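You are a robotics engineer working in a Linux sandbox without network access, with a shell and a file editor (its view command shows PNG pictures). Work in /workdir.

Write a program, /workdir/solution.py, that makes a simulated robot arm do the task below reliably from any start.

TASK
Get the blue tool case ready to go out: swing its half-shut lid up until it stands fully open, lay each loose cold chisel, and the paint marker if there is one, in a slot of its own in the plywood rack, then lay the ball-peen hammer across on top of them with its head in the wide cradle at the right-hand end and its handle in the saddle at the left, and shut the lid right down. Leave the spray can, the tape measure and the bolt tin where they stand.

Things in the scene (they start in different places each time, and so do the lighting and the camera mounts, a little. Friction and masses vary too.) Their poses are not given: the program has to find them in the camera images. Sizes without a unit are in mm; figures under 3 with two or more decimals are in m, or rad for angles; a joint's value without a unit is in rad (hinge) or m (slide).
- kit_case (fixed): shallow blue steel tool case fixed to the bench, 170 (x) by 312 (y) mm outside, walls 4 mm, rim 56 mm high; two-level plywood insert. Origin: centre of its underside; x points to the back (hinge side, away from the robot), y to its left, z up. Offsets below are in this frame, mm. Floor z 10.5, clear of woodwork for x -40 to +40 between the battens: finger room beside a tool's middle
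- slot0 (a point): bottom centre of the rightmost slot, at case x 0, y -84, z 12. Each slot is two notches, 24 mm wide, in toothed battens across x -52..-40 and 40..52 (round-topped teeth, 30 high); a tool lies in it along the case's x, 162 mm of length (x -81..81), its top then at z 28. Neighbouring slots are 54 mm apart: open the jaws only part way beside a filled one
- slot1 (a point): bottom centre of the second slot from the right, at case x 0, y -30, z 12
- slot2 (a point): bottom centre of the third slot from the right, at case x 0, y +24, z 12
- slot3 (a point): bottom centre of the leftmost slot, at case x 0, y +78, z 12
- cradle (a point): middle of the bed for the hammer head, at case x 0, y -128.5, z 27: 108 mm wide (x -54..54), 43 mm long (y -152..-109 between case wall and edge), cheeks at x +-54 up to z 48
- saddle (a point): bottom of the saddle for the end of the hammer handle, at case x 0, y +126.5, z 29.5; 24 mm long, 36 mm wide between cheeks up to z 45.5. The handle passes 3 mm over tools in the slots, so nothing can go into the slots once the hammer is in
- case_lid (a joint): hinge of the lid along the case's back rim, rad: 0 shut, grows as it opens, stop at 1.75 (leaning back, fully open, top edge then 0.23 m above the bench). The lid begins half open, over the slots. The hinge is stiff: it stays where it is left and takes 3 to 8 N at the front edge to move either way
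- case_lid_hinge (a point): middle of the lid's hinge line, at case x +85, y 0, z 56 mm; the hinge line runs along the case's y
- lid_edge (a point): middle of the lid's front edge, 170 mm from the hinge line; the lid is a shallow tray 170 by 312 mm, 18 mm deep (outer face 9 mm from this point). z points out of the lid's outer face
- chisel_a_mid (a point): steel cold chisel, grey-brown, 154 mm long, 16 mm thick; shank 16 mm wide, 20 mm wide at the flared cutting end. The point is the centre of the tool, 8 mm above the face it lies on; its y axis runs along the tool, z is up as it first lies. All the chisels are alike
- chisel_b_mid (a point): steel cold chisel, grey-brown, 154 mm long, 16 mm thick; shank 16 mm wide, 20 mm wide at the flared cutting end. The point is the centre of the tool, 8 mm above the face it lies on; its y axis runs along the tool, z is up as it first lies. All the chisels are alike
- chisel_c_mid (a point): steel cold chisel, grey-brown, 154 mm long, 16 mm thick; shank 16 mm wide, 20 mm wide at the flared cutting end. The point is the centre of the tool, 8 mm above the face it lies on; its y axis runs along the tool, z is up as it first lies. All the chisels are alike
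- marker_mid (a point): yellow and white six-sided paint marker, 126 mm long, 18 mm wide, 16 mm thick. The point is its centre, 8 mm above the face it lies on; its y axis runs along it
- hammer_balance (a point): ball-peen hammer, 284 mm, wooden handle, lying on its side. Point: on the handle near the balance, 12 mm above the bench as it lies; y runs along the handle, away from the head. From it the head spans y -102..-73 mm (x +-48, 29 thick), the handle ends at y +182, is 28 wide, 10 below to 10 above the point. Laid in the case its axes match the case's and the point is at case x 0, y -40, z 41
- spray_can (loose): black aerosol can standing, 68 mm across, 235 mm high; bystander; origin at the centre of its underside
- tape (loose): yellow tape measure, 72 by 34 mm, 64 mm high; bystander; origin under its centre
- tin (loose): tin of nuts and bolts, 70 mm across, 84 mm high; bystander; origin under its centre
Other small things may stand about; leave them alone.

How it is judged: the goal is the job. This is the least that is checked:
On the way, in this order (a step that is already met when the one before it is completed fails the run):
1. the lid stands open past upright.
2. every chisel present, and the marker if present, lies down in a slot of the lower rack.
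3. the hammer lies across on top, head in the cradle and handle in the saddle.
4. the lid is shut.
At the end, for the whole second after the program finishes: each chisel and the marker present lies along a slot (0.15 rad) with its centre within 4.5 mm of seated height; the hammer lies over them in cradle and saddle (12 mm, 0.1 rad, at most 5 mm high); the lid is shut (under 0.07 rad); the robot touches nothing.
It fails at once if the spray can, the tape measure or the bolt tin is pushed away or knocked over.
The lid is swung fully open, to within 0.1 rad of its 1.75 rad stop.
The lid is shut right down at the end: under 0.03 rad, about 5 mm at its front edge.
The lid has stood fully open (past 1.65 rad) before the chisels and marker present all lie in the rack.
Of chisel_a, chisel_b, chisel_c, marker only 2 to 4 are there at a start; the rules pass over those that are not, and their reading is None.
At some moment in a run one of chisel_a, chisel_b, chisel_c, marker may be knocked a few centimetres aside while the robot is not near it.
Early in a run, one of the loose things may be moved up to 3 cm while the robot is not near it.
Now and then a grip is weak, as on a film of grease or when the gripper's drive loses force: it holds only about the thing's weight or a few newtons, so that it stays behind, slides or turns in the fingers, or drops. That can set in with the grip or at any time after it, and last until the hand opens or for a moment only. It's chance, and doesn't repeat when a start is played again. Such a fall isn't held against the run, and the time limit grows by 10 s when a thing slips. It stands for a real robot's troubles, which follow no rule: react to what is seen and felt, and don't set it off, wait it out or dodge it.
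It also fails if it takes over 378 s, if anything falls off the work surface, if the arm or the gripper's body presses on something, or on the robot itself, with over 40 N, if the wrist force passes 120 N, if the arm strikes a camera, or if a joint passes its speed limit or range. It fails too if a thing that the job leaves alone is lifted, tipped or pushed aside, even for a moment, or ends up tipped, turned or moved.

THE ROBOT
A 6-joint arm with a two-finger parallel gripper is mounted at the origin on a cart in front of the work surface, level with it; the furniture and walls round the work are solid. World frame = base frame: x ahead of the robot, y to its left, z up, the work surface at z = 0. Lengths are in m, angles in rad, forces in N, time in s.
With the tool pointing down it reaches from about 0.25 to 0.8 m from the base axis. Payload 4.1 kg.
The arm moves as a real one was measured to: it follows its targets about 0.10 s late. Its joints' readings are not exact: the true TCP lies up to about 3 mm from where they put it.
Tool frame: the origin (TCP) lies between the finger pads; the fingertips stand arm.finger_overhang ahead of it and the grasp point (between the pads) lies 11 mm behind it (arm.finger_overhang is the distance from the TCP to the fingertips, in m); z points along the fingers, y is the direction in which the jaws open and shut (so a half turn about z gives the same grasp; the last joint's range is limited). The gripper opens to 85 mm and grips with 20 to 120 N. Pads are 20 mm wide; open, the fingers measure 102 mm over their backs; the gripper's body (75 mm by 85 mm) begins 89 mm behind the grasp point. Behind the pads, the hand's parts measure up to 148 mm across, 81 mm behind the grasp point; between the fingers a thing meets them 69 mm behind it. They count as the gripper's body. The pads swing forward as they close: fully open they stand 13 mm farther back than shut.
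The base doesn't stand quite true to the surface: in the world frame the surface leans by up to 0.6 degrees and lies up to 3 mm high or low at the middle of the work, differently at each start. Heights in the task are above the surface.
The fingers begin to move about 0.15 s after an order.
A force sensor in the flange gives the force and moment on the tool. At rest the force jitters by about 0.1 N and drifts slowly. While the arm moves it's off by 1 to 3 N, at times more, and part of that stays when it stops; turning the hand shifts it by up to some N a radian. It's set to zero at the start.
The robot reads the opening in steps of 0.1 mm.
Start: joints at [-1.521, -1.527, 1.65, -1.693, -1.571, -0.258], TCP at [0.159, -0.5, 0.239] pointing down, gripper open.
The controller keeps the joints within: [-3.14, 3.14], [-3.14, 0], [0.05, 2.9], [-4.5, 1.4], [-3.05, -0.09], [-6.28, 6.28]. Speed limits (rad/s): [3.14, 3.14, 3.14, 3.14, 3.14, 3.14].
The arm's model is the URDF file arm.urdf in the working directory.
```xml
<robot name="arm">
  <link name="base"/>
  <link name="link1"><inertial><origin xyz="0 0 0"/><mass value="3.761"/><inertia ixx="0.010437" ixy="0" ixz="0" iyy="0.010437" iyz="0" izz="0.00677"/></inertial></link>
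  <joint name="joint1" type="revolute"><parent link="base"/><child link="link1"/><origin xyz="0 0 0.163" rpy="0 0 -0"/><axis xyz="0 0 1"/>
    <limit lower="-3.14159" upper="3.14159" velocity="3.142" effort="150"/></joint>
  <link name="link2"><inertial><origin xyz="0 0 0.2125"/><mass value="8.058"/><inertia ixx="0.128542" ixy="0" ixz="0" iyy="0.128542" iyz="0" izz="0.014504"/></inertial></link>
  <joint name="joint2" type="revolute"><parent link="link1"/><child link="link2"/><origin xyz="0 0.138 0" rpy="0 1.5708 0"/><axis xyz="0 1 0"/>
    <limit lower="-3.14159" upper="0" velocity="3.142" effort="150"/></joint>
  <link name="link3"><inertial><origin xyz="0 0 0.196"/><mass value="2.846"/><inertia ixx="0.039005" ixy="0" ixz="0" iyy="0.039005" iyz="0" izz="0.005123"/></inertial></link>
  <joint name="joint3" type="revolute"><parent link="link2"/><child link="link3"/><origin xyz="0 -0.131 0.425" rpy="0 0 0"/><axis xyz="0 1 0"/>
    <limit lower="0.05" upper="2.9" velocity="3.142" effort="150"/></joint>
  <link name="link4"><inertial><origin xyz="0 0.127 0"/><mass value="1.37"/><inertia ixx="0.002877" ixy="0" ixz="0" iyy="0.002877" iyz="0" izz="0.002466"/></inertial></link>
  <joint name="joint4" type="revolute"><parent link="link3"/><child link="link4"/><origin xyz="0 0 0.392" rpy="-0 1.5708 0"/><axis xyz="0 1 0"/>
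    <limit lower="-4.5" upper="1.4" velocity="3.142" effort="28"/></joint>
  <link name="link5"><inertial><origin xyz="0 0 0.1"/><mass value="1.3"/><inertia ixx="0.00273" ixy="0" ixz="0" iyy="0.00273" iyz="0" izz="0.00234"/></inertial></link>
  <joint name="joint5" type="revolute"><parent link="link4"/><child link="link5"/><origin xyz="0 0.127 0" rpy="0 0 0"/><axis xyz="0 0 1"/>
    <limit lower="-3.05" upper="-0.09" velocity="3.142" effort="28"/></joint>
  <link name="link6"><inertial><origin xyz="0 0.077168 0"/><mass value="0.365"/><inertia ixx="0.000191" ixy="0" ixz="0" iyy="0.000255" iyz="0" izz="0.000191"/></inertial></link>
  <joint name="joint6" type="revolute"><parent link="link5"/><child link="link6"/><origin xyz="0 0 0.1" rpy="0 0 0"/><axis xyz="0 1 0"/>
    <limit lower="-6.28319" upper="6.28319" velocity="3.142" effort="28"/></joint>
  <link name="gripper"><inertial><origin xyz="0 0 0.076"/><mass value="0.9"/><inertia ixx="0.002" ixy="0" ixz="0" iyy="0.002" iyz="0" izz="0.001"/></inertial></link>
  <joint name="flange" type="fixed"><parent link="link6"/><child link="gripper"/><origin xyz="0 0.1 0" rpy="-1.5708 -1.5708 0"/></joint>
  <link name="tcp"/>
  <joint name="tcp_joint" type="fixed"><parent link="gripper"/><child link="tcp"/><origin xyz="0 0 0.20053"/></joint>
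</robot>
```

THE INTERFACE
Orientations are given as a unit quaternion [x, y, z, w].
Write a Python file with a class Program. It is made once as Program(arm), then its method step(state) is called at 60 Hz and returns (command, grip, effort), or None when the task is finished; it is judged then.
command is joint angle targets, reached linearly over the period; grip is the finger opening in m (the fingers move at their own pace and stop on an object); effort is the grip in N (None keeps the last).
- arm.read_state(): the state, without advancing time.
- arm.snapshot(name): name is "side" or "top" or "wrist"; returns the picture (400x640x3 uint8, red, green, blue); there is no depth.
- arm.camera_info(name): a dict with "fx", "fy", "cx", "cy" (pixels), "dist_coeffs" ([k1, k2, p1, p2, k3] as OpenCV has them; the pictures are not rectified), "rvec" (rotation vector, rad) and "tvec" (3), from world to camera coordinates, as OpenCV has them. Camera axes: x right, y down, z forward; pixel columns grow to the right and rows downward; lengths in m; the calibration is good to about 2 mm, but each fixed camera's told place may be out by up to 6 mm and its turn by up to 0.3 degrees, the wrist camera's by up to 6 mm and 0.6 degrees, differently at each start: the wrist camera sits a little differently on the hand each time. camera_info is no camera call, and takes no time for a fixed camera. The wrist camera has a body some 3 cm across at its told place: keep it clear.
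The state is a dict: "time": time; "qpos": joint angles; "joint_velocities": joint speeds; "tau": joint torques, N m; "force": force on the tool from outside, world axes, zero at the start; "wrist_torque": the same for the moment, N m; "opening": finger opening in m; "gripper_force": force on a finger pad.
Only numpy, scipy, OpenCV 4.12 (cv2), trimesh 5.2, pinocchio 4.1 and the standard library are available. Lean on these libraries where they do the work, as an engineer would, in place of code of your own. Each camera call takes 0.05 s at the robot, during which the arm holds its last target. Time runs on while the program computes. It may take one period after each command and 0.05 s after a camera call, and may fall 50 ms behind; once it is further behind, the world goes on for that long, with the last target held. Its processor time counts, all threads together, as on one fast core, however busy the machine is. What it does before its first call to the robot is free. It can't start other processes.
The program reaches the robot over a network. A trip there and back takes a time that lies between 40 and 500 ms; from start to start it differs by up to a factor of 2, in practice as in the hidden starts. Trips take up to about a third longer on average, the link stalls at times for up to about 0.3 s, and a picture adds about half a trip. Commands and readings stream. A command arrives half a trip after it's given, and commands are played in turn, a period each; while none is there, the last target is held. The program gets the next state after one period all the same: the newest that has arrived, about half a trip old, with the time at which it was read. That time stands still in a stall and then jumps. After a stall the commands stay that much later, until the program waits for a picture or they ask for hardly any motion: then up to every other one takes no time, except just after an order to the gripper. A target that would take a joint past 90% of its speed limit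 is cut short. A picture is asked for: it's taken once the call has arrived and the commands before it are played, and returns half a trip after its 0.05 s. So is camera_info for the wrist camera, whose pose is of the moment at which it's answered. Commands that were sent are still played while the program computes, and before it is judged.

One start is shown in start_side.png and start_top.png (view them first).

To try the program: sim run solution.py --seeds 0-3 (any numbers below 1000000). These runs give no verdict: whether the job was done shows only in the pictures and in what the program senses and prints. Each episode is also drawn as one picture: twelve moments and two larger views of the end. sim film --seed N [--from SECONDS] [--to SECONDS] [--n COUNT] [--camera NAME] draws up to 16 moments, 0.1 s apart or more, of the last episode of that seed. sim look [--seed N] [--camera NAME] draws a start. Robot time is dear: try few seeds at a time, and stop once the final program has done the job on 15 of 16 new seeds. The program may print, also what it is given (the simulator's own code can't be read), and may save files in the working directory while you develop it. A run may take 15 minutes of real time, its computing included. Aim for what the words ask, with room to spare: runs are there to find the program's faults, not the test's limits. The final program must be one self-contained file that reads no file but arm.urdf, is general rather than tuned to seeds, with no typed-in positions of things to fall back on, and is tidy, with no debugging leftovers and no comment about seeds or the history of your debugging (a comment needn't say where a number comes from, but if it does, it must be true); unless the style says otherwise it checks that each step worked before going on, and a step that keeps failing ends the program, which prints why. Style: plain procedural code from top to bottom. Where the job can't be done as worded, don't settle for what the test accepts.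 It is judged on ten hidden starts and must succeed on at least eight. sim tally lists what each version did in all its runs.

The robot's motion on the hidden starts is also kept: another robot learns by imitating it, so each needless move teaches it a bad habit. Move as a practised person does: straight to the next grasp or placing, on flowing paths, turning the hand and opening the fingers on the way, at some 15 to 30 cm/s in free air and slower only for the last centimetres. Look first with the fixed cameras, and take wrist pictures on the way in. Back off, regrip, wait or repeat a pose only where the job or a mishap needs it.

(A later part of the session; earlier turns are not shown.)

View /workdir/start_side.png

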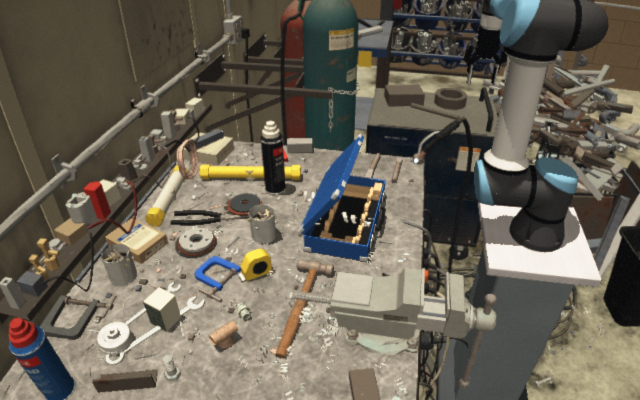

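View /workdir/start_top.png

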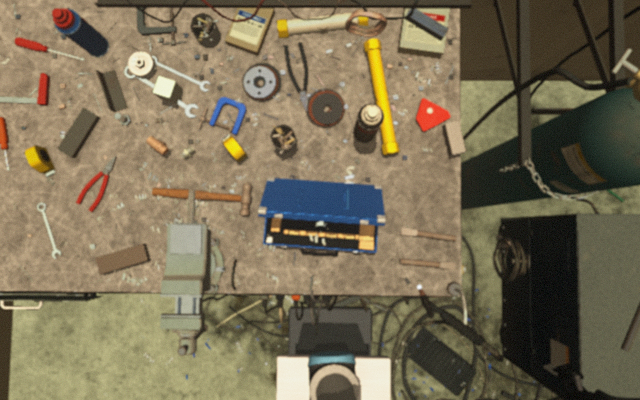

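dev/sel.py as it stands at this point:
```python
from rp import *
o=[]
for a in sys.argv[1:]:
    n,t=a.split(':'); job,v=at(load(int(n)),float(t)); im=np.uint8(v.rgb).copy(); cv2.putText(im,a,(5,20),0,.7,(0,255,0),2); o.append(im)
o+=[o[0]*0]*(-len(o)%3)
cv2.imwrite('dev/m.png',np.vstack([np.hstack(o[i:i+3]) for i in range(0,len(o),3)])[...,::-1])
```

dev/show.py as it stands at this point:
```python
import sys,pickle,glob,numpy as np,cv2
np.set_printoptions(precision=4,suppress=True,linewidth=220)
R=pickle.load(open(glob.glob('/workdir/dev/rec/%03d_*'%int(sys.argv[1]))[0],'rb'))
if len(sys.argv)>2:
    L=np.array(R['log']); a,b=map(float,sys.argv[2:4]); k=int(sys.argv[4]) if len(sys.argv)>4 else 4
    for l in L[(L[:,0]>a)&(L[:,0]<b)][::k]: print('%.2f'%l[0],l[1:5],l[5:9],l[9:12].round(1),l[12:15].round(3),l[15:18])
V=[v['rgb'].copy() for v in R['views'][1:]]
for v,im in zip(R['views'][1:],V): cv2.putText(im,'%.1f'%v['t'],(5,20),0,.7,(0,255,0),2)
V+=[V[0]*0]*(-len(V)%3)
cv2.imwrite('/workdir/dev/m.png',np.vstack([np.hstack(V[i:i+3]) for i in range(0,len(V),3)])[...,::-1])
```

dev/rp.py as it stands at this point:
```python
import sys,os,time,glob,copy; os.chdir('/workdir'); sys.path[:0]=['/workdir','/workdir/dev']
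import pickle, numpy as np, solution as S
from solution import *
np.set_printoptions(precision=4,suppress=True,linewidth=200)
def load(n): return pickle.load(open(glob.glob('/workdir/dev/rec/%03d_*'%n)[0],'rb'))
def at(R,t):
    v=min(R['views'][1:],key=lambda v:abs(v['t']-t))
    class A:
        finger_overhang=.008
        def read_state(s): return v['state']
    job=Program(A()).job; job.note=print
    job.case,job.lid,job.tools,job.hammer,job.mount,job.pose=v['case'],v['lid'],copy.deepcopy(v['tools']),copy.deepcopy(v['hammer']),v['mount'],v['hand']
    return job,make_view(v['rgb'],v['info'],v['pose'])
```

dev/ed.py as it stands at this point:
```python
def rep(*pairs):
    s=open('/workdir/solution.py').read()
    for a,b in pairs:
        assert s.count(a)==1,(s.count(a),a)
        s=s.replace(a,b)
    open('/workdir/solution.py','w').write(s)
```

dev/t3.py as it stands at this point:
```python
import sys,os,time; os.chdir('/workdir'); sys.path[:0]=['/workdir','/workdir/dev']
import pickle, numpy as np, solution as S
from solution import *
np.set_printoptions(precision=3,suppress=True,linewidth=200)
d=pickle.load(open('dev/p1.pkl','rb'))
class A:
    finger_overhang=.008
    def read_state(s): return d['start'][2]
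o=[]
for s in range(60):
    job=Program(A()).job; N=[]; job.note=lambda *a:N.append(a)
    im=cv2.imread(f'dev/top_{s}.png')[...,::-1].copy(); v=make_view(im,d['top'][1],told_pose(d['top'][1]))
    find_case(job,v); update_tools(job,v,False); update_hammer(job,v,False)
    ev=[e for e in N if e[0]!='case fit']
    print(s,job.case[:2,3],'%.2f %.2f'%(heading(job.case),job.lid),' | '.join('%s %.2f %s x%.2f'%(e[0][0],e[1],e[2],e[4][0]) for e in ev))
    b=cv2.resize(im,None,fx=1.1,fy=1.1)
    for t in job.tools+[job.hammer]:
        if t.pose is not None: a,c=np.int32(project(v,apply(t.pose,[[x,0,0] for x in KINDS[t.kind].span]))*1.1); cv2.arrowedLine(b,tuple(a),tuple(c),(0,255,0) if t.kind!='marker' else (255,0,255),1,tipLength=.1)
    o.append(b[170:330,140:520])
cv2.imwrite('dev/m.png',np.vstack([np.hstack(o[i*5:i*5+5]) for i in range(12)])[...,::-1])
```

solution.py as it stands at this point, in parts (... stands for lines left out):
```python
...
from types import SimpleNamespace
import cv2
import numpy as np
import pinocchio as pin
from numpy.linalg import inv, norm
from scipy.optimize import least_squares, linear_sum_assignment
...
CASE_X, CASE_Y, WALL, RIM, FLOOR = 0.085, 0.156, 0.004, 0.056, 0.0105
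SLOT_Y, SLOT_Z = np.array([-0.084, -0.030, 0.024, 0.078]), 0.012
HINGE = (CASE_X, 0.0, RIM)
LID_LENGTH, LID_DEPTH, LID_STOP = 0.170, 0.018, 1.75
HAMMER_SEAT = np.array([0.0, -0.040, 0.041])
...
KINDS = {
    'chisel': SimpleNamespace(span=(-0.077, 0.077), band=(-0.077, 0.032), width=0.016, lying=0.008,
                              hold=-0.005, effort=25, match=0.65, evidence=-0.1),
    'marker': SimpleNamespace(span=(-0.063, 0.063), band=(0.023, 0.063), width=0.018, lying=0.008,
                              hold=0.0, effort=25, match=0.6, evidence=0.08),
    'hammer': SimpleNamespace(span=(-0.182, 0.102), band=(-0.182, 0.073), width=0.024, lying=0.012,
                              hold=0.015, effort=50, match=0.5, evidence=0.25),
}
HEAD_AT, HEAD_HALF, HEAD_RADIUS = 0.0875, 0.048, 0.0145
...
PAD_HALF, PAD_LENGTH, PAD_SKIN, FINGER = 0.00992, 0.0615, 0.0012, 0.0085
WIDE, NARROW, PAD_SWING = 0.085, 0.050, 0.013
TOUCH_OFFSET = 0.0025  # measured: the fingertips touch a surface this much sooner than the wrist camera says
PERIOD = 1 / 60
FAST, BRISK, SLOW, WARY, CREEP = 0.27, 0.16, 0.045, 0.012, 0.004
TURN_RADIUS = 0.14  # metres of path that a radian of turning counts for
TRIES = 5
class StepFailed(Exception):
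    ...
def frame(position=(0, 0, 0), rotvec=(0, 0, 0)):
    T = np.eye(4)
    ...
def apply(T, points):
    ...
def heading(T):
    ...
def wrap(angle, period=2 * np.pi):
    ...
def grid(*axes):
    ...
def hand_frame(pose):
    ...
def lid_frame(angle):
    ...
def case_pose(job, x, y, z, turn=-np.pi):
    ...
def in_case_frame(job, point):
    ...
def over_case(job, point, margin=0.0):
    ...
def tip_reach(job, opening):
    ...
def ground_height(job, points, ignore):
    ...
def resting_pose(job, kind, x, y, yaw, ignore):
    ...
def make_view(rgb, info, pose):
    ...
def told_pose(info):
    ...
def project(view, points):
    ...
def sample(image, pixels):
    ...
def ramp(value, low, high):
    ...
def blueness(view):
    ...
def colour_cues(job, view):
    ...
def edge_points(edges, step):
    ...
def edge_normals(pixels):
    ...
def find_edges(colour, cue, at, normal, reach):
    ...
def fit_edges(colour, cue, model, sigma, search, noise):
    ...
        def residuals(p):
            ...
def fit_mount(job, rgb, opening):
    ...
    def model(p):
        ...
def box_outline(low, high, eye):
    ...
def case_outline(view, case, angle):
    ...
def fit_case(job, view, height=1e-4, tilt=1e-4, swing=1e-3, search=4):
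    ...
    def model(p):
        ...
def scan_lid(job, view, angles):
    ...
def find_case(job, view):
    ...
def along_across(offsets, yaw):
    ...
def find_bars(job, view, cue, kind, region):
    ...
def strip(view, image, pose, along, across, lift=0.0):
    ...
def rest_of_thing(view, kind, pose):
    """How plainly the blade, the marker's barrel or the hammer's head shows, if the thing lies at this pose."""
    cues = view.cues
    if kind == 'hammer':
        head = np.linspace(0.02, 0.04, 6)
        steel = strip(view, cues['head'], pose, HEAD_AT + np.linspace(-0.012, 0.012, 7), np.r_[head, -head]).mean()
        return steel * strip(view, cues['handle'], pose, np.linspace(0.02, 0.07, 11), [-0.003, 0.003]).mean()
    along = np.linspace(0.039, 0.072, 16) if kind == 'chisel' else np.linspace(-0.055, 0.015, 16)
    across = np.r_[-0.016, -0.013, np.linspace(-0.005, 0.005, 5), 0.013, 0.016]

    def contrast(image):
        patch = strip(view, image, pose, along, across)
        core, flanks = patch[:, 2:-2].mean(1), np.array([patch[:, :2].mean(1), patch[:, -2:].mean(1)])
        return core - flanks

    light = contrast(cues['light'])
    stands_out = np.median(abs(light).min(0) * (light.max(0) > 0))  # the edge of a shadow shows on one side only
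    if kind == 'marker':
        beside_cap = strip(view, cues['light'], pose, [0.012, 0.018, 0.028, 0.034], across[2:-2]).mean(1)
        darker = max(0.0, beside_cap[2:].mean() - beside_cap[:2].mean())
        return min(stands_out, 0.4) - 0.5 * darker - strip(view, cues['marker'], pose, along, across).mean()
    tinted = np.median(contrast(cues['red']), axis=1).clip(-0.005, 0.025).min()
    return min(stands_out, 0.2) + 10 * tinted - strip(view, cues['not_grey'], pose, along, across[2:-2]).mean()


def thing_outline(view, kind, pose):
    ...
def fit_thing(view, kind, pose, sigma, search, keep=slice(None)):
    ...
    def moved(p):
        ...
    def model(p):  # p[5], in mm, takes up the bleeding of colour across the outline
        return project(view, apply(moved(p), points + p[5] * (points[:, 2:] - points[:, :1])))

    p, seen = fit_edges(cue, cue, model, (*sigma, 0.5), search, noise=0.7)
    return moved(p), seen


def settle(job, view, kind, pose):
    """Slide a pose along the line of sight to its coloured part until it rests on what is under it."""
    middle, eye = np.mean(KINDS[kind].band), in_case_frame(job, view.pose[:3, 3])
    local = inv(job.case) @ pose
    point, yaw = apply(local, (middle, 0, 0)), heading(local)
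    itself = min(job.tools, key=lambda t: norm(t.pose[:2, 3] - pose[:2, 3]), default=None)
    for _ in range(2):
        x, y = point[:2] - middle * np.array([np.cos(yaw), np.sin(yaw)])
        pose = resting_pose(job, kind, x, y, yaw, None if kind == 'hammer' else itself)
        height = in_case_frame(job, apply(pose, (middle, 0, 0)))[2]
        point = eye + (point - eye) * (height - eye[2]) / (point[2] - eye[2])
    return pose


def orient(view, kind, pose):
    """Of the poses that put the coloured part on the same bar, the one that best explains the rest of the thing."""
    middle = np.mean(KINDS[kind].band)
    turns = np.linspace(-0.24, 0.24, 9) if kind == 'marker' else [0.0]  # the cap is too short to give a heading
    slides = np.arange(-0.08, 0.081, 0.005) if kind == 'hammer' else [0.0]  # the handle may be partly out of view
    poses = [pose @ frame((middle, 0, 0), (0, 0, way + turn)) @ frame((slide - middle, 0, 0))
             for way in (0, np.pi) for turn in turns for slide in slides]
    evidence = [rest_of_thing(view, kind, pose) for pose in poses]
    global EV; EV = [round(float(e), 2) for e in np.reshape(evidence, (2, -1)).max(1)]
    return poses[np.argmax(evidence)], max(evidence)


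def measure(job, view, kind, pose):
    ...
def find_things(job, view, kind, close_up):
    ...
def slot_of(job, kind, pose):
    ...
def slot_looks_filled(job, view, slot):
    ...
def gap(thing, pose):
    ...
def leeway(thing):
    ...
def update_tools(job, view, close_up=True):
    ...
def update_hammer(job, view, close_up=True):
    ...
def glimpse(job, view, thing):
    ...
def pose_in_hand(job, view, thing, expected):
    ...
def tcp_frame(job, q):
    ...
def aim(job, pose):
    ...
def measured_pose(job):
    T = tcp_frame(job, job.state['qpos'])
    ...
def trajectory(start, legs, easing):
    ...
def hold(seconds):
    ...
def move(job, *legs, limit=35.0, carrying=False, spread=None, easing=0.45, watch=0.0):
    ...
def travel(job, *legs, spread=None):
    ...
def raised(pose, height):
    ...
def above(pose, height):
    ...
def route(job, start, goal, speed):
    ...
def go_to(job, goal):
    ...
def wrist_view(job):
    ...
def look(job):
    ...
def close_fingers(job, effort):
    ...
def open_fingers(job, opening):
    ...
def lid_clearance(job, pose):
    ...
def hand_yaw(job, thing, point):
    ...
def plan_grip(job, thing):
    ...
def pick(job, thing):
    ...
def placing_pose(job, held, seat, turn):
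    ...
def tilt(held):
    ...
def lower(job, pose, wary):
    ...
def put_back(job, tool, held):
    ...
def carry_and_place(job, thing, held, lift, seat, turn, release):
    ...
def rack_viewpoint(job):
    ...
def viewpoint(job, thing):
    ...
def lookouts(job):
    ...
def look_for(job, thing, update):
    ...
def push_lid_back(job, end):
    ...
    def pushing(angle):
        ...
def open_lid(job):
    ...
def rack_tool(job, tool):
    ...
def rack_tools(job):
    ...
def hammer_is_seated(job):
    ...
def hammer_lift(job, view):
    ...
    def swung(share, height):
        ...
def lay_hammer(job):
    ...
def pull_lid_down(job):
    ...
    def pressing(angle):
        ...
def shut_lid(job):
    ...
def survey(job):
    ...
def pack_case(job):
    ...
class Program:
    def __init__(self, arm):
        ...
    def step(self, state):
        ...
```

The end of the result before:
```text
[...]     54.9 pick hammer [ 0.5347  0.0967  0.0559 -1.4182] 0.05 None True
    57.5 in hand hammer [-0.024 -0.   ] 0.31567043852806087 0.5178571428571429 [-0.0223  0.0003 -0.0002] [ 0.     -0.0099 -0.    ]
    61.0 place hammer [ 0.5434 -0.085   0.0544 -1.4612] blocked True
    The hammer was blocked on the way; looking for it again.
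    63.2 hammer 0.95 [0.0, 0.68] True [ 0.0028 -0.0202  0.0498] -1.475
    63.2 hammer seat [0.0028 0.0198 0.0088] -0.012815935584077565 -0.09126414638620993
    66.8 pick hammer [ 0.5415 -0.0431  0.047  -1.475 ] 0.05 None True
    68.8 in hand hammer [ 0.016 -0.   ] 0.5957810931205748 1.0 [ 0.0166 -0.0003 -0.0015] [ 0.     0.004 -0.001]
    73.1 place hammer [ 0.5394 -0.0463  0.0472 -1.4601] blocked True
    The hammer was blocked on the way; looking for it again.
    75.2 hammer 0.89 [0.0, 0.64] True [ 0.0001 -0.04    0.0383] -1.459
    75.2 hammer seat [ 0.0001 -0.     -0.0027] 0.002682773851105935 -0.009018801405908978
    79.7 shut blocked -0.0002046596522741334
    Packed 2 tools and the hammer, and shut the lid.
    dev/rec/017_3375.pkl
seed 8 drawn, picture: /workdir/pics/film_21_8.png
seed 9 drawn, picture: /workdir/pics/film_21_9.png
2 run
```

```bash
cd /workdir/dev; python sel.py 16:9.7 17:25.8 17:41 17:50 17:51.4 17:57.5 17:63.2 17:68.8 17:75.2; python show.py 17 54 63 0.25 | cut -c1-170; python sel.py 16:9.7 17:25.8 17:41 17:50 17:51.4 17:57.5 17:63.2 17:68.8 17:75.2
```

View /workdir/dev/m.png

```text
Traceback (most recent call last):
  File "/workdir/dev/show.py", line 5, in <module>
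    L=np.array(R['log']); a,b=map(float,sys.argv[2:4]); k=int(sys.argv[4]) if len(sys.argv)>4 else 4
                                                          ~~~^^^^^^^^^^^^^
ValueError: invalid literal for int() with base 10: '0.25'
```

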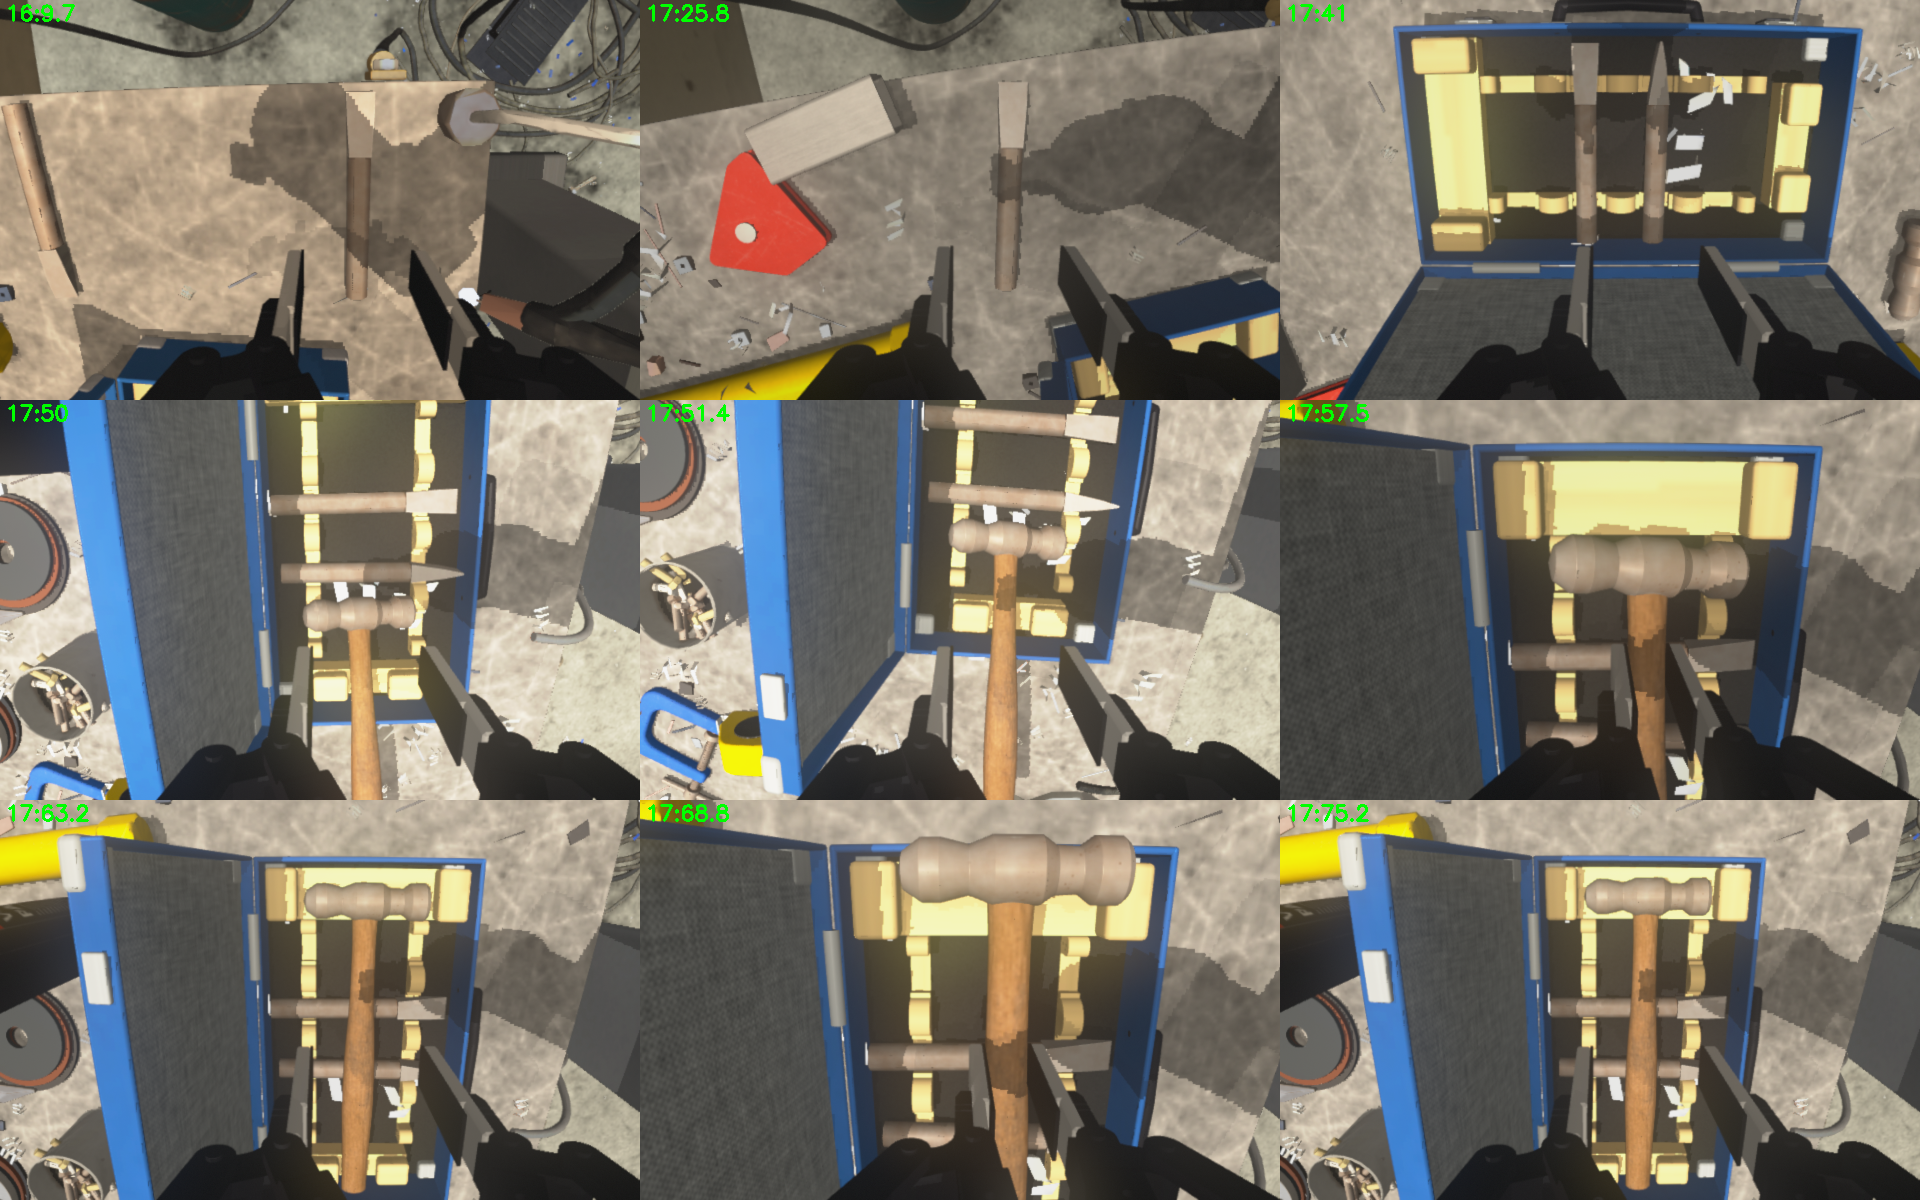

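```bash
cd /workdir/dev; cat > h1.py <<'E'
from rp import *
for n,t in ((17,63.2),(17,75.2),(16,68),(17,51.4),(17,50),(16,57.5)):
    job,v=at(load(n),t); cues=colour_cues(job,v); print(n,t,'eye',in_case_frame(job,v.pose[:3,3]))
    P=lambda s,p:print('  ',s,in_case_frame(job,p[:3,3]),'%.3f'%(inv(job.case)@p)[2,0],in_case_frame(job,apply(p,(HEAD_AT,0,0))))
    bar=find_bars(job,v,cues['handle'],'hammer',((-0.19, 0.22), (-0.15, 0.55)))[0]
    p=job.case@bar@frame((-np.mean(KINDS['hammer'].band),0,0)); P('bar',p)
    p,e=orient(v,'hammer',p); P('orient',p)
    for k in range(3):
        p=settle(job,v,'hammer',p); P('settle',p)
        p,w=measure(job,v,'hammer',p); P('measure %s'%w,p)
    p=job.case@frame(HAMMER_SEAT-(0,0,.002),(0,0,-np.pi/2)); p,w=measure(job,v,'hammer',p); P('from seat %s'%w,p)
E
python h1.py
```

```text
17 63.2 eye [ 0.0364 -0.1407  0.3767]
   bar [0.0009 0.1    0.02  ] 0.000 [0.0017 0.1875 0.02  ]
   orient [0.0005 0.061  0.02  ] -0.000 [-0.0004 -0.0265  0.02  ]
   settle [0.0047 0.0306 0.0531] -0.121 [ 0.0038 -0.0563  0.0426]
   measure False [ 0.0024 -0.0235  0.0463] -0.117 [ 0.0013 -0.1104  0.0361]
   settle [ 0.0027 -0.0251  0.0493] -0.104 [ 0.0016 -0.1121  0.0402]
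   measure True [ 0.0025 -0.0487  0.0466] -0.098 [ 0.0008 -0.1357  0.0381]
   settle [ 0.0014 -0.0437  0.04  ] -0.010 [-0.0004 -0.1312  0.0391]
   measure True [ 0.0019 -0.0371  0.0387] -0.007 [ 0.001  -0.1246  0.038 ]
   from seat True [ 0.0019 -0.037   0.0384] -0.008 [ 0.001  -0.1245  0.0377]
17 75.2 eye [ 0.0364 -0.1403  0.3767]
   bar [-0.0022  0.0845  0.02  ] 0.000 [-0.0021  0.172   0.02  ]
   orient [-0.0023 -0.0395  0.02  ] -0.000 [-0.0023 -0.127   0.02  ]
   settle [-0.     -0.0484  0.0399] -0.010 [-0.0001 -0.1359  0.0391]
   measure True [ 0.0003 -0.0405  0.0384] -0.008 [ 0.0006 -0.128   0.0376]
   settle [ 0.0005 -0.0413  0.04  ] -0.010 [ 0.0007 -0.1288  0.0391]
   measure True [ 0.0003 -0.0405  0.0383] -0.009 [ 0.0005 -0.128   0.0376]
   settle [ 0.0005 -0.0413  0.04  ] -0.010 [ 0.0007 -0.1288  0.0391]
   measure True [ 0.0003 -0.0405  0.0383] -0.009 [ 0.0005 -0.128   0.0376]
   from seat True [ 0.0003 -0.0404  0.0381] -0.009 [ 0.0005 -0.1279  0.0373]
16 68 eye [ 0.0324 -0.1405  0.3776]
   bar [-0.0006  0.084   0.02  ] 0.000 [-0.0003  0.1715  0.02  ]
   orient [-0.001 -0.04   0.02 ] -0.000 [-0.0013 -0.1275  0.02  ]
   settle [ 0.0009 -0.0489  0.0399] -0.010 [ 0.0006 -0.1364  0.0391]
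   measure True [ 0.001  -0.0421  0.0376] -0.012 [ 0.0009 -0.1296  0.0365]
   settle [ 0.0013 -0.0431  0.04  ] -0.010 [ 0.0011 -0.1306  0.0391]
   measure True [ 0.001  -0.0421  0.0375] -0.012 [ 0.0009 -0.1296  0.0365]
   settle [ 0.0013 -0.0431  0.04  ] -0.010 [ 0.0011 -0.1306  0.0391]
   measure True [ 0.001  -0.0421  0.0375] -0.012 [ 0.0009 -0.1296  0.0365]
   from seat True [ 0.001  -0.0419  0.0373] -0.012 [ 0.0009 -0.1294  0.0362]
17 51.4 eye [0.0496 0.0159 0.3777]
   bar [-0.0063  0.2801  0.02  ] -0.000 [-0.0123  0.3674  0.02  ]
   orient [0.0025 0.1514 0.02  ] 0.000 [0.0084 0.0641 0.02  ]
   settle [0.0123 0.1147 0.0599] -0.197 [0.0181 0.0291 0.0427]
   measure True [0.0089 0.1192 0.0618] -0.202 [0.013  0.0335 0.0442]
   settle [0.0088 0.1187 0.0605] -0.203 [0.0129 0.0331 0.0428]
   measure True [0.0089 0.1191 0.0615] -0.207 [0.0128 0.0336 0.0434]
   settle [0.0088 0.1186 0.0605] -0.203 [0.0127 0.033  0.0428]
   measure True [0.0089 0.1191 0.0616] -0.207 [0.0127 0.0336 0.0434]
   from seat False [ 0.0117 -0.0401  0.0388] 0.002 [ 0.0151 -0.1275  0.039 ]
17 50 eye [ 0.0382 -0.0501  0.3773]
   bar [-0.0026  0.2516  0.02  ] 0.000 [-0.0074  0.3389  0.02  ]
   orient [0.0028 0.1527 0.02  ] -0.000 [0.0076 0.0653 0.02  ]
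   settle [0.0101 0.104  0.0577] -0.197 [0.0148 0.0183 0.0404]
   measure True [0.0084 0.1139 0.0588] -0.204 [0.0134 0.0284 0.0409]
   settle [0.0086 0.1121 0.0597] -0.203 [0.0136 0.0266 0.042 ]
   measure True [0.0084 0.1138 0.0592] -0.210 [0.0134 0.0284 0.0409]
   settle [0.0085 0.1125 0.0597] -0.203 [0.0135 0.0269 0.042 ]
   measure True [0.0084 0.1138 0.0591] -0.210 [0.0134 0.0284 0.0408]
   from seat False [ 0.0063 -0.0362  0.0388] 0.002 [ 0.0069 -0.1237  0.039 ]
16 57.5 eye [0.0481 0.13   0.3087]
   bar [0.0016 0.3327 0.02  ] -0.000 [-0.003   0.4201  0.02  ]
   orient [0.0066 0.2388 0.02  ] 0.000 [0.0112 0.1515 0.02  ]
   settle [0.0095 0.2282 0.0518] 0.217 [0.014  0.1429 0.0708]
   measure True [0.0111 0.2307 0.0497] 0.204 [0.0181 0.1453 0.0675]
   settle [0.0114 0.229  0.0512] 0.214 [0.0183 0.1438 0.07  ]
   measure True [0.0111 0.2308 0.0494] 0.203 [0.0181 0.1454 0.0672]
   settle [0.0114 0.229  0.0512] 0.214 [0.0183 0.1438 0.07  ]
   measure True [0.0111 0.2308 0.0494] 0.203 [0.0181 0.1454 0.0672]
   from seat False [ 0.    -0.04   0.039] 0.000 [ 0.     -0.1275  0.039 ]
```

```bash
cd /workdir/dev; cat > e11.py <<'E'
from ed import rep
rep(
("""        return steel * strip(view, cues['handle'], pose, np.linspace(0.02, 0.07, 11), [-0.003, 0.003]).mean()
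""","""        before, beyond = (strip(view, cues['handle'], pose, np.linspace(*span, 11), [-0.003, 0.003]).mean()
                          for span in ((0.02, 0.07), (0.09, 0.12)))
        return steel * before * (1 - beyond)  # where the handle only crosses a chisel, it goes on beyond it
"""),
("""    if kind == 'marker':
        beside_cap""","""    if kind == 'marker':
        if not strip(view, cues['light'], pose, along, across).all():
            return 0.0  # the barrel would be out of the picture
        beside_cap"""),
)
E
python e11.py; python h1.py | grep -A1 "eye\|orient" | grep "eye\|orient"; cp t3b.txt t3a.txt; python t3.py > t3b.txt; diff t3a.txt t3b.txt | grep '>' | grep -o "| [mh] .*" | head -70 | awk '{print}' | sort | head -70; wc -l t3b.txt; grep -o "[cmh] 0" t3b.txt | sort | uniq -c;  grep -o "[cmh] 0" t3a.txt | sort | uniq -c
cat > ev2.py <<'E'
from rp import *
for n in range(9,18):
    R=load(n)
    for t,a in R['notes']:
        if a[0]=='hammer' and t>0:
            job,view=at(R,t); N=[]; job.note=lambda *a:N.append(a)
            find_things(job,view,'hammer',True)
            print(n,'%.1f'%t,a[2],a[4],'->',[x[1:5] for x in N])
E
python ev2.py
```

```text
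17 63.2 eye [ 0.0364 -0.1407  0.3767]
   orient [-0.0004 -0.034   0.02  ] -0.000 [-0.0013 -0.1215  0.02  ]
17 75.2 eye [ 0.0364 -0.1403  0.3767]
   orient [-0.0023 -0.0395  0.02  ] -0.000 [-0.0023 -0.127   0.02  ]
16 68 eye [ 0.0324 -0.1405  0.3776]
   orient [-0.001 -0.04   0.02 ] -0.000 [-0.0013 -0.1275  0.02  ]
17 51.4 eye [0.0496 0.0159 0.3777]
   orient [0.0025 0.1514 0.02  ] 0.000 [0.0084 0.0641 0.02  ]
17 50 eye [ 0.0382 -0.0501  0.3773]
   orient [0.0028 0.1527 0.02  ] -0.000 [0.0076 0.0653 0.02  ]
16 57.5 eye [0.0481 0.13   0.3087]
   orient [0.0066 0.2388 0.02  ] 0.000 [0.0112 0.1515 0.02  ]
| h 0.89 [0.15, 0.88] x0.12
| h 0.91 [0.1, 0.9] x0.08
| h 0.92 [0.04, 0.94] x0.07
| h 0.92 [0.09, 0.94] x0.04
| h 0.95 [0.1, 0.9] x0.06
| h 0.96 [0.06, 0.89] x0.11
| h 0.97 [0.03, 0.91] x0.07
| h 0.98 [0.07, 0.88] x0.11
| h 0.98 [0.09, 0.88] x0.03
| h 0.99 [0.05, 0.88] x0.10
| h 0.99 [0.05, 0.88] x0.12
| h 0.99 [0.15, 0.9] x0.09
| m 0.69 [-0.05, 0.31] x0.08 | h 0.96 [0.04, 0.9] x0.09
| m 0.72 [-0.12, 0.4] x0.08 | h 0.97 [0.03, 0.93] x0.08
| m 0.77 [-0.15, 0.36] x0.10 | h 0.93 [0.02, 0.89] x0.11
| m 0.78 [-0.12, 0.28] x-0.09 | h 0.95 [0.23, 0.87] x0.07
| m 0.79 [0.18, 0.4] x0.08 | h 0.97 [0.09, 0.94] x0.05
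| m 0.80 [-0.13, 0.4] x0.11 | h 0.98 [0.07, 0.89] x0.12
| m 0.81 [-0.05, 0.36] x-0.01 | h 0.94 [0.05, 0.9] x0.06
| m 0.81 [-0.07, 0.33] x-0.05 | h 0.95 [0.03, 0.9] x0.10
| m 0.81 [-0.11, 0.4] x0.04 | h 0.91 [0.14, 0.86] x0.08
| m 0.82 [-0.09, 0.31] x-0.10 | h 0.92 [0.04, 0.87] x0.10
| m 0.82 [-0.12, 0.37] x-0.08 | h 0.89 [0.06, 0.96] x0.07
| m 0.82 [-0.16, 0.4] x0.10 | h 0.95 [0.05, 0.93] x0.07
| m 0.83 [-0.1, 0.37] x-0.03 | h 0.94 [0.07, 0.91] x0.04
| m 0.83 [-0.14, 0.4] x-0.12 | h 0.92 [0.07, 0.9] x0.11
| m 0.83 [0.2, 0.4] x0.05 | h 0.95 [0.14, 0.88] x0.05
| m 0.84 [-0.1, 0.4] x-0.01 | h 0.91 [0.04, 0.87] x0.11
| m 0.84 [-0.1, 0.4] x-0.02 | h 0.96 [0.09, 0.9] x0.06
| m 0.84 [-0.11, 0.4] x-0.02 | h 1.00 [0.09, 0.89] x0.09
| m 0.84 [0.2, 0.4] x0.01 | h 0.92 [0.02, 0.9] x0.10
| m 0.85 [-0.09, 0.4] x-0.12 | h 0.87 [0.11, 0.88] x0.08
| m 0.85 [-0.12, 0.4] x-0.09 | h 0.96 [0.07, 0.89] x0.05
| m 0.85 [-0.14, 0.4] x-0.00 | h 0.97 [0.09, 0.91] x0.06
| m 0.85 [-0.14, 0.4] x-0.01 | h 0.95 [0.05, 0.91] x0.04
| m 0.85 [-0.14, 0.4] x-0.06 | h 0.91 [0.08, 0.93] x0.12
| m 0.86 [-0.1, 0.4] x-0.02 | h 0.95 [0.03, 0.92] x0.07
| m 0.86 [-0.1, 0.4] x0.12 | h 0.97 [0.04, 0.86] x0.03
| m 0.86 [-0.11, 0.4] x-0.08 | h 0.98 [0.05, 0.89] x0.04
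| m 0.86 [-0.11, 0.4] x-0.11 | h 0.93 [0.04, 0.91] x0.09
| m 0.86 [-0.11, 0.4] x-0.14 | h 0.99 [0.09, 0.94] x0.07
| m 0.86 [-0.15, 0.4] x-0.11 | h 0.91 [0.09, 0.87] x0.12
| m 0.86 [-0.2, 0.32] x-0.04 | h 0.90 [0.08, 0.95] x0.12
| m 0.87 [-0.08, 0.4] x0.18 | h 0.98 [0.11, 0.91] x0.05
| m 0.87 [-0.1, 0.4] x0.15 | h 0.98 [0.09, 0.9] x0.03
| m 0.87 [-0.13, 0.4] x-0.04 | h 0.96 [0.05, 0.91] x0.08
| m 0.87 [-0.14, 0.4] x0.13 | h 0.95 [0.09, 0.88] x0.11
| m 0.87 [-0.17, 0.4] x0.15 | h 0.95 [0.07, 0.85] x0.09
| m 0.87 [0.08, 0.4] x0.06 | h 0.99 [0.03, 0.87] x0.03
| m 0.88 [-0.1, 0.38] x-0.15 | h 0.99 [0.11, 0.91] x0.08
| m 0.88 [-0.16, 0.4] x0.07 | h 0.96 [0.1, 0.89] x0.10
| m 0.90 [-0.12, 0.4] x0.11 | h 0.97 [0.04, 0.94] x0.10
| m 0.90 [-0.19, 0.4] x0.01 | h 0.95 [0.08, 0.88] x0.06
| m 0.94 [-0.15, 0.4] x-0.01 | h 0.89 [0.1, 0.9] x0.09
60 t3b.txt
    125 c 0
     58 h 0
     47 m 0
    125 c 0
     58 h 0
     47 m 0
9 40.0 [0.02, 0.85] [0.1217 0.3294 0.0118] -> [(0.93, [0.01, 0.85], np.True_, array([0.1217, 0.3294, 0.0118]))]
9 48.6 [0.43, 0.74] [ 0.0006 -0.0413  0.0336] -> [(0.99, [0.02, 0.74], np.True_, array([ 0.0013, -0.0434,  0.0384]))]
10 39.5 [0.02, 0.87] [0.0725 0.323  0.0118] -> [(0.87, [0.01, 0.87], np.True_, array([0.0725, 0.323 , 0.0118]))]
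10 48.0 [0.47, 0.73] [ 0.0006 -0.0434  0.0324] -> [(0.97, [0.05, 0.72], np.True_, array([ 0.0014, -0.0429,  0.0393]))]
11 39.7 [0.4, 0.86] [0.0447 0.3231 0.0119] -> [(0.73, [0.33, 0.86], np.True_, array([0.0447, 0.3231, 0.0119]))]
11 48.5 [0.18, 0.74] [ 0.0003 -0.0409  0.0329] -> [(0.98, [0.01, 0.74], np.True_, array([ 0.0012, -0.0426,  0.0392]))]
12 38.6 [0.02, 0.87] [0.1099 0.3563 0.0119] -> [(0.81, [0.02, 0.87], np.True_, array([0.1099, 0.3563, 0.0119]))]
12 47.3 [0.51, 0.77] [ 0.0008 -0.0432  0.0369] -> [(0.98, [0.08, 0.79], np.True_, array([ 0.0013, -0.043 ,  0.0392]))]
14 45.4 [0.37, 0.86] [0.1177 0.3512 0.0119] -> [(0.92, [0.26, 0.86], np.True_, array([0.1177, 0.3512, 0.0119]))]
14 51.5 [0.12, 0.55] [0.0088 0.0819 0.053 ] -> [(0.69, [0.1, 0.55], np.False_, array([0.0081, 0.083 , 0.0533]))]
14 53.4 [0.02, 0.81] [0.0065 0.1164 0.0603] -> [(0.91, [0.0, 0.8], np.True_, array([0.0078, 0.1159, 0.0603]))]
14 55.3 [0.09, 0.58] [0.0086 0.0826 0.053 ] -> [(0.68, [0.07, 0.55], np.False_, array([0.0077, 0.0822, 0.0534]))]
14 57.5 [0.19, 0.03] [0.0003 0.2671 0.0379] -> [(0.95, [0.19, 0.0], np.True_, array([0.0083, 0.2971, 0.0354]))]
15 74.6 [0.01, 0.88] [0.0557 0.3343 0.0119] -> [(0.98, [0.01, 0.88], np.True_, array([0.0557, 0.3343, 0.0119]))]
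15 80.8 [0.22, 0.92] [0.0064 0.0039 0.0494] -> [(0.92, [0.0, 0.89], np.True_, array([0.0071, 0.004 , 0.0494]))]
15 87.5 [0.27, 0.77] [ 0.0007 -0.0415  0.0396] -> [(0.96, [0.03, 0.76], np.True_, array([ 0.0015, -0.0413,  0.0396]))]
16 47.6 [0.01, 0.87] [0.0591 0.3461 0.0118] -> [(0.9, [0.01, 0.87], np.True_, array([0.0591, 0.3461, 0.0118]))]
16 55.3 [0.01, 0.69] [0.0085 0.2268 0.0521] -> [(0.91, [0.01, 0.7], np.True_, array([0.009 , 0.2264, 0.0521]))]
16 57.5 [0.01, 0.58] [0.0111 0.2308 0.0494] -> [(1.0, [0.01, 0.58], np.True_, array([0.0111, 0.2308, 0.0494]))]
16 68.0 [0.11, 0.87] [ 0.0009 -0.0421  0.0376] -> [(0.95, [0.01, 0.85], np.True_, array([ 0.001 , -0.0421,  0.0375]))]
17 43.8 [0.43, 0.85] [0.118  0.3514 0.0119] -> [(0.92, [0.29, 0.85], np.True_, array([0.118 , 0.3514, 0.0119]))]
17 50.0 [0.39, 0.71] [0.0083 0.1134 0.0587] -> [(0.82, [0.25, 0.71], np.True_, array([0.0084, 0.1138, 0.0592]))]
17 51.4 [0.47, 0.58] [0.0078 0.1189 0.0616] -> [(0.92, [0.32, 0.59], np.True_, array([0.0089, 0.1191, 0.0615]))]
17 63.2 [0.0, 0.68] [ 0.0028 -0.0202  0.0498] -> [(0.95, [0.0, 0.5], np.True_, array([ 0.0019, -0.0371,  0.0386]))]
17 75.2 [0.0, 0.64] [ 0.0001 -0.04    0.0383] -> [(0.9, [0.0, 0.65], np.True_, array([ 0.0003, -0.0405,  0.0383]))]
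```

```bash
cd /workdir/dev; cat > e12.py <<'E'
from ed import rep
s=open('/workdir/solution.py').read()
a=s.index("def settle("); b=s.index("def orient(")
new='''def settle(job, view, kind, pose):
    """Slide a pose along the line of sight to its coloured part, or its head, until it rests on what is under it."""
    anchor = HEAD_AT if kind == 'hammer' else np.mean(KINDS[kind].band)
    local, eye = inv(job.case) @ pose, in_case_frame(job, view.pose[:3, 3])
    point, yaw = apply(local, (anchor, 0, 0)), heading(local)
    itself = min(job.tools, key=lambda t: norm(t.pose[:2, 3] - pose[:2, 3]), default=None)
    for _ in range(2):
        x, y = point[:2] - anchor * np.array([np.cos(yaw), np.sin(yaw)])
        pose = resting_pose(job, kind, x, y, yaw, None if kind == 'hammer' else itself)
        height = in_case_frame(job, apply(pose, (anchor, 0, 0)))[2]
        point = eye + (point - eye) * (height - eye[2]) / (point[2] - eye[2])
    return pose


'''
open('/workdir/solution.py','w').write(s[:a]+new+s[b:])
E
python e12.py; python ev2.py | sed 's/array//;s/np.//'; python h1.py | sed -n '/51.4/,/from/p'
```

```text
9 40.0 [0.02, 0.85] [0.1217 0.3294 0.0118] -> [(0.93, [0.01, 0.85], True_, ([0.1217, 0.3294, 0.0118]))]
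9 48.6 [0.43, 0.74] [ 0.0006 -0.0413  0.0336] -> [(0.99, [0.02, 0.74], True_, ([ 0.0013, -0.0434,  0.0384]))]
10 39.5 [0.02, 0.87] [0.0725 0.323  0.0118] -> [(0.87, [0.01, 0.87], True_, ([0.0725, 0.323 , 0.0118]))]
10 48.0 [0.47, 0.73] [ 0.0006 -0.0434  0.0324] -> [(0.97, [0.05, 0.72], True_, ([ 0.0014, -0.0429,  0.0393]))]
11 39.7 [0.4, 0.86] [0.0447 0.3231 0.0119] -> [(0.73, [0.33, 0.86], True_, ([0.0447, 0.3231, 0.0119]))]
11 48.5 [0.18, 0.74] [ 0.0003 -0.0409  0.0329] -> [(0.98, [0.01, 0.74], True_, ([ 0.0012, -0.0426,  0.0392]))]
12 38.6 [0.02, 0.87] [0.1099 0.3563 0.0119] -> [(0.81, [0.02, 0.87], True_, ([0.1099, 0.3563, 0.0118]))]
12 47.3 [0.51, 0.77] [ 0.0008 -0.0432  0.0369] -> [(0.98, [0.08, 0.79], True_, ([ 0.0013, -0.043 ,  0.0392]))]
14 45.4 [0.37, 0.86] [0.1177 0.3512 0.0119] -> [(0.92, [0.26, 0.86], True_, ([0.1177, 0.3512, 0.0119]))]
14 51.5 [0.12, 0.55] [0.0088 0.0819 0.053 ] -> [(0.69, [0.1, 0.55], True_, ([0.006 , 0.144 , 0.0641]))]
14 53.4 [0.02, 0.81] [0.0065 0.1164 0.0603] -> [(0.91, [0.0, 0.8], True_, ([0.0085, 0.1421, 0.0633]))]
14 55.3 [0.09, 0.58] [0.0086 0.0826 0.053 ] -> [(0.68, [0.07, 0.55], True_, ([0.0052, 0.1445, 0.0644]))]
14 57.5 [0.19, 0.03] [0.0003 0.2671 0.0379] -> [(0.95, [0.19, 0.0], True_, ([0.0082, 0.2978, 0.0344]))]
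15 74.6 [0.01, 0.88] [0.0557 0.3343 0.0119] -> [(0.98, [0.01, 0.88], True_, ([0.0557, 0.3343, 0.0119]))]
15 80.8 [0.22, 0.92] [0.0064 0.0039 0.0494] -> [(0.92, [0.0, 0.89], True_, ([0.0071, 0.0045, 0.0495]))]
15 87.5 [0.27, 0.77] [ 0.0007 -0.0415  0.0396] -> [(0.96, [0.03, 0.76], True_, ([ 0.0015, -0.0413,  0.0396]))]
16 47.6 [0.01, 0.87] [0.0591 0.3461 0.0118] -> [(0.9, [0.01, 0.87], True_, ([0.0591, 0.3461, 0.0118]))]
16 55.3 [0.01, 0.69] [0.0085 0.2268 0.0521] -> [(0.91, [0.01, 0.7], True_, ([0.0089, 0.2262, 0.0526]))]
16 57.5 [0.01, 0.58] [0.0111 0.2308 0.0494] -> [(1.0, [0.01, 0.58], True_, ([0.0111, 0.2307, 0.0499]))]
16 68.0 [0.11, 0.87] [ 0.0009 -0.0421  0.0376] -> [(0.95, [0.01, 0.85], True_, ([ 0.001 , -0.0421,  0.0375]))]
17 43.8 [0.43, 0.85] [0.118  0.3514 0.0119] -> [(0.92, [0.29, 0.85], True_, ([0.118 , 0.3514, 0.0119]))]
17 50.0 [0.39, 0.71] [0.0083 0.1134 0.0587] -> [(0.82, [0.25, 0.71], True_, ([0.0064, 0.143 , 0.0616]))]
17 51.4 [0.47, 0.58] [0.0078 0.1189 0.0616] -> [(0.92, [0.32, 0.59], True_, ([0.0071, 0.1656, 0.0736]))]
17 63.2 [0.0, 0.68] [ 0.0028 -0.0202  0.0498] -> [(0.95, [0.0, 0.5], True_, ([ 0.0019, -0.0371,  0.0386]))]
17 75.2 [0.0, 0.64] [ 0.0001 -0.04    0.0383] -> [(0.9, [0.0, 0.65], True_, ([ 0.0003, -0.0405,  0.0383]))]
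17 51.4 eye [0.0496 0.0159 0.3777]
   bar [-0.0063  0.2801  0.02  ] -0.000 [-0.0123  0.3674  0.02  ]
   orient [0.0025 0.1514 0.02  ] 0.000 [0.0084 0.0641 0.02  ]
   settle [0.0038 0.1499 0.0669] -0.409 [0.0092 0.0703 0.0311]
   measure True [0.0071 0.1593 0.0705] -0.411 [0.0088 0.0796 0.0345]
   settle [0.0069 0.1672 0.0746] -0.466 [0.0085 0.0898 0.0339]
   measure True [0.0071 0.1656 0.0736] -0.468 [0.0082 0.0883 0.0326]
   settle [0.0134 0.1645 0.0719] -0.297 [0.0145 0.081  0.046 ]
   measure True [0.007  0.1617 0.0705] -0.297 [0.0098 0.0782 0.0445]
   from seat False [ 0.0117 -0.0401  0.0388] 0.002 [ 0.0151 -0.1275  0.039 ]
```

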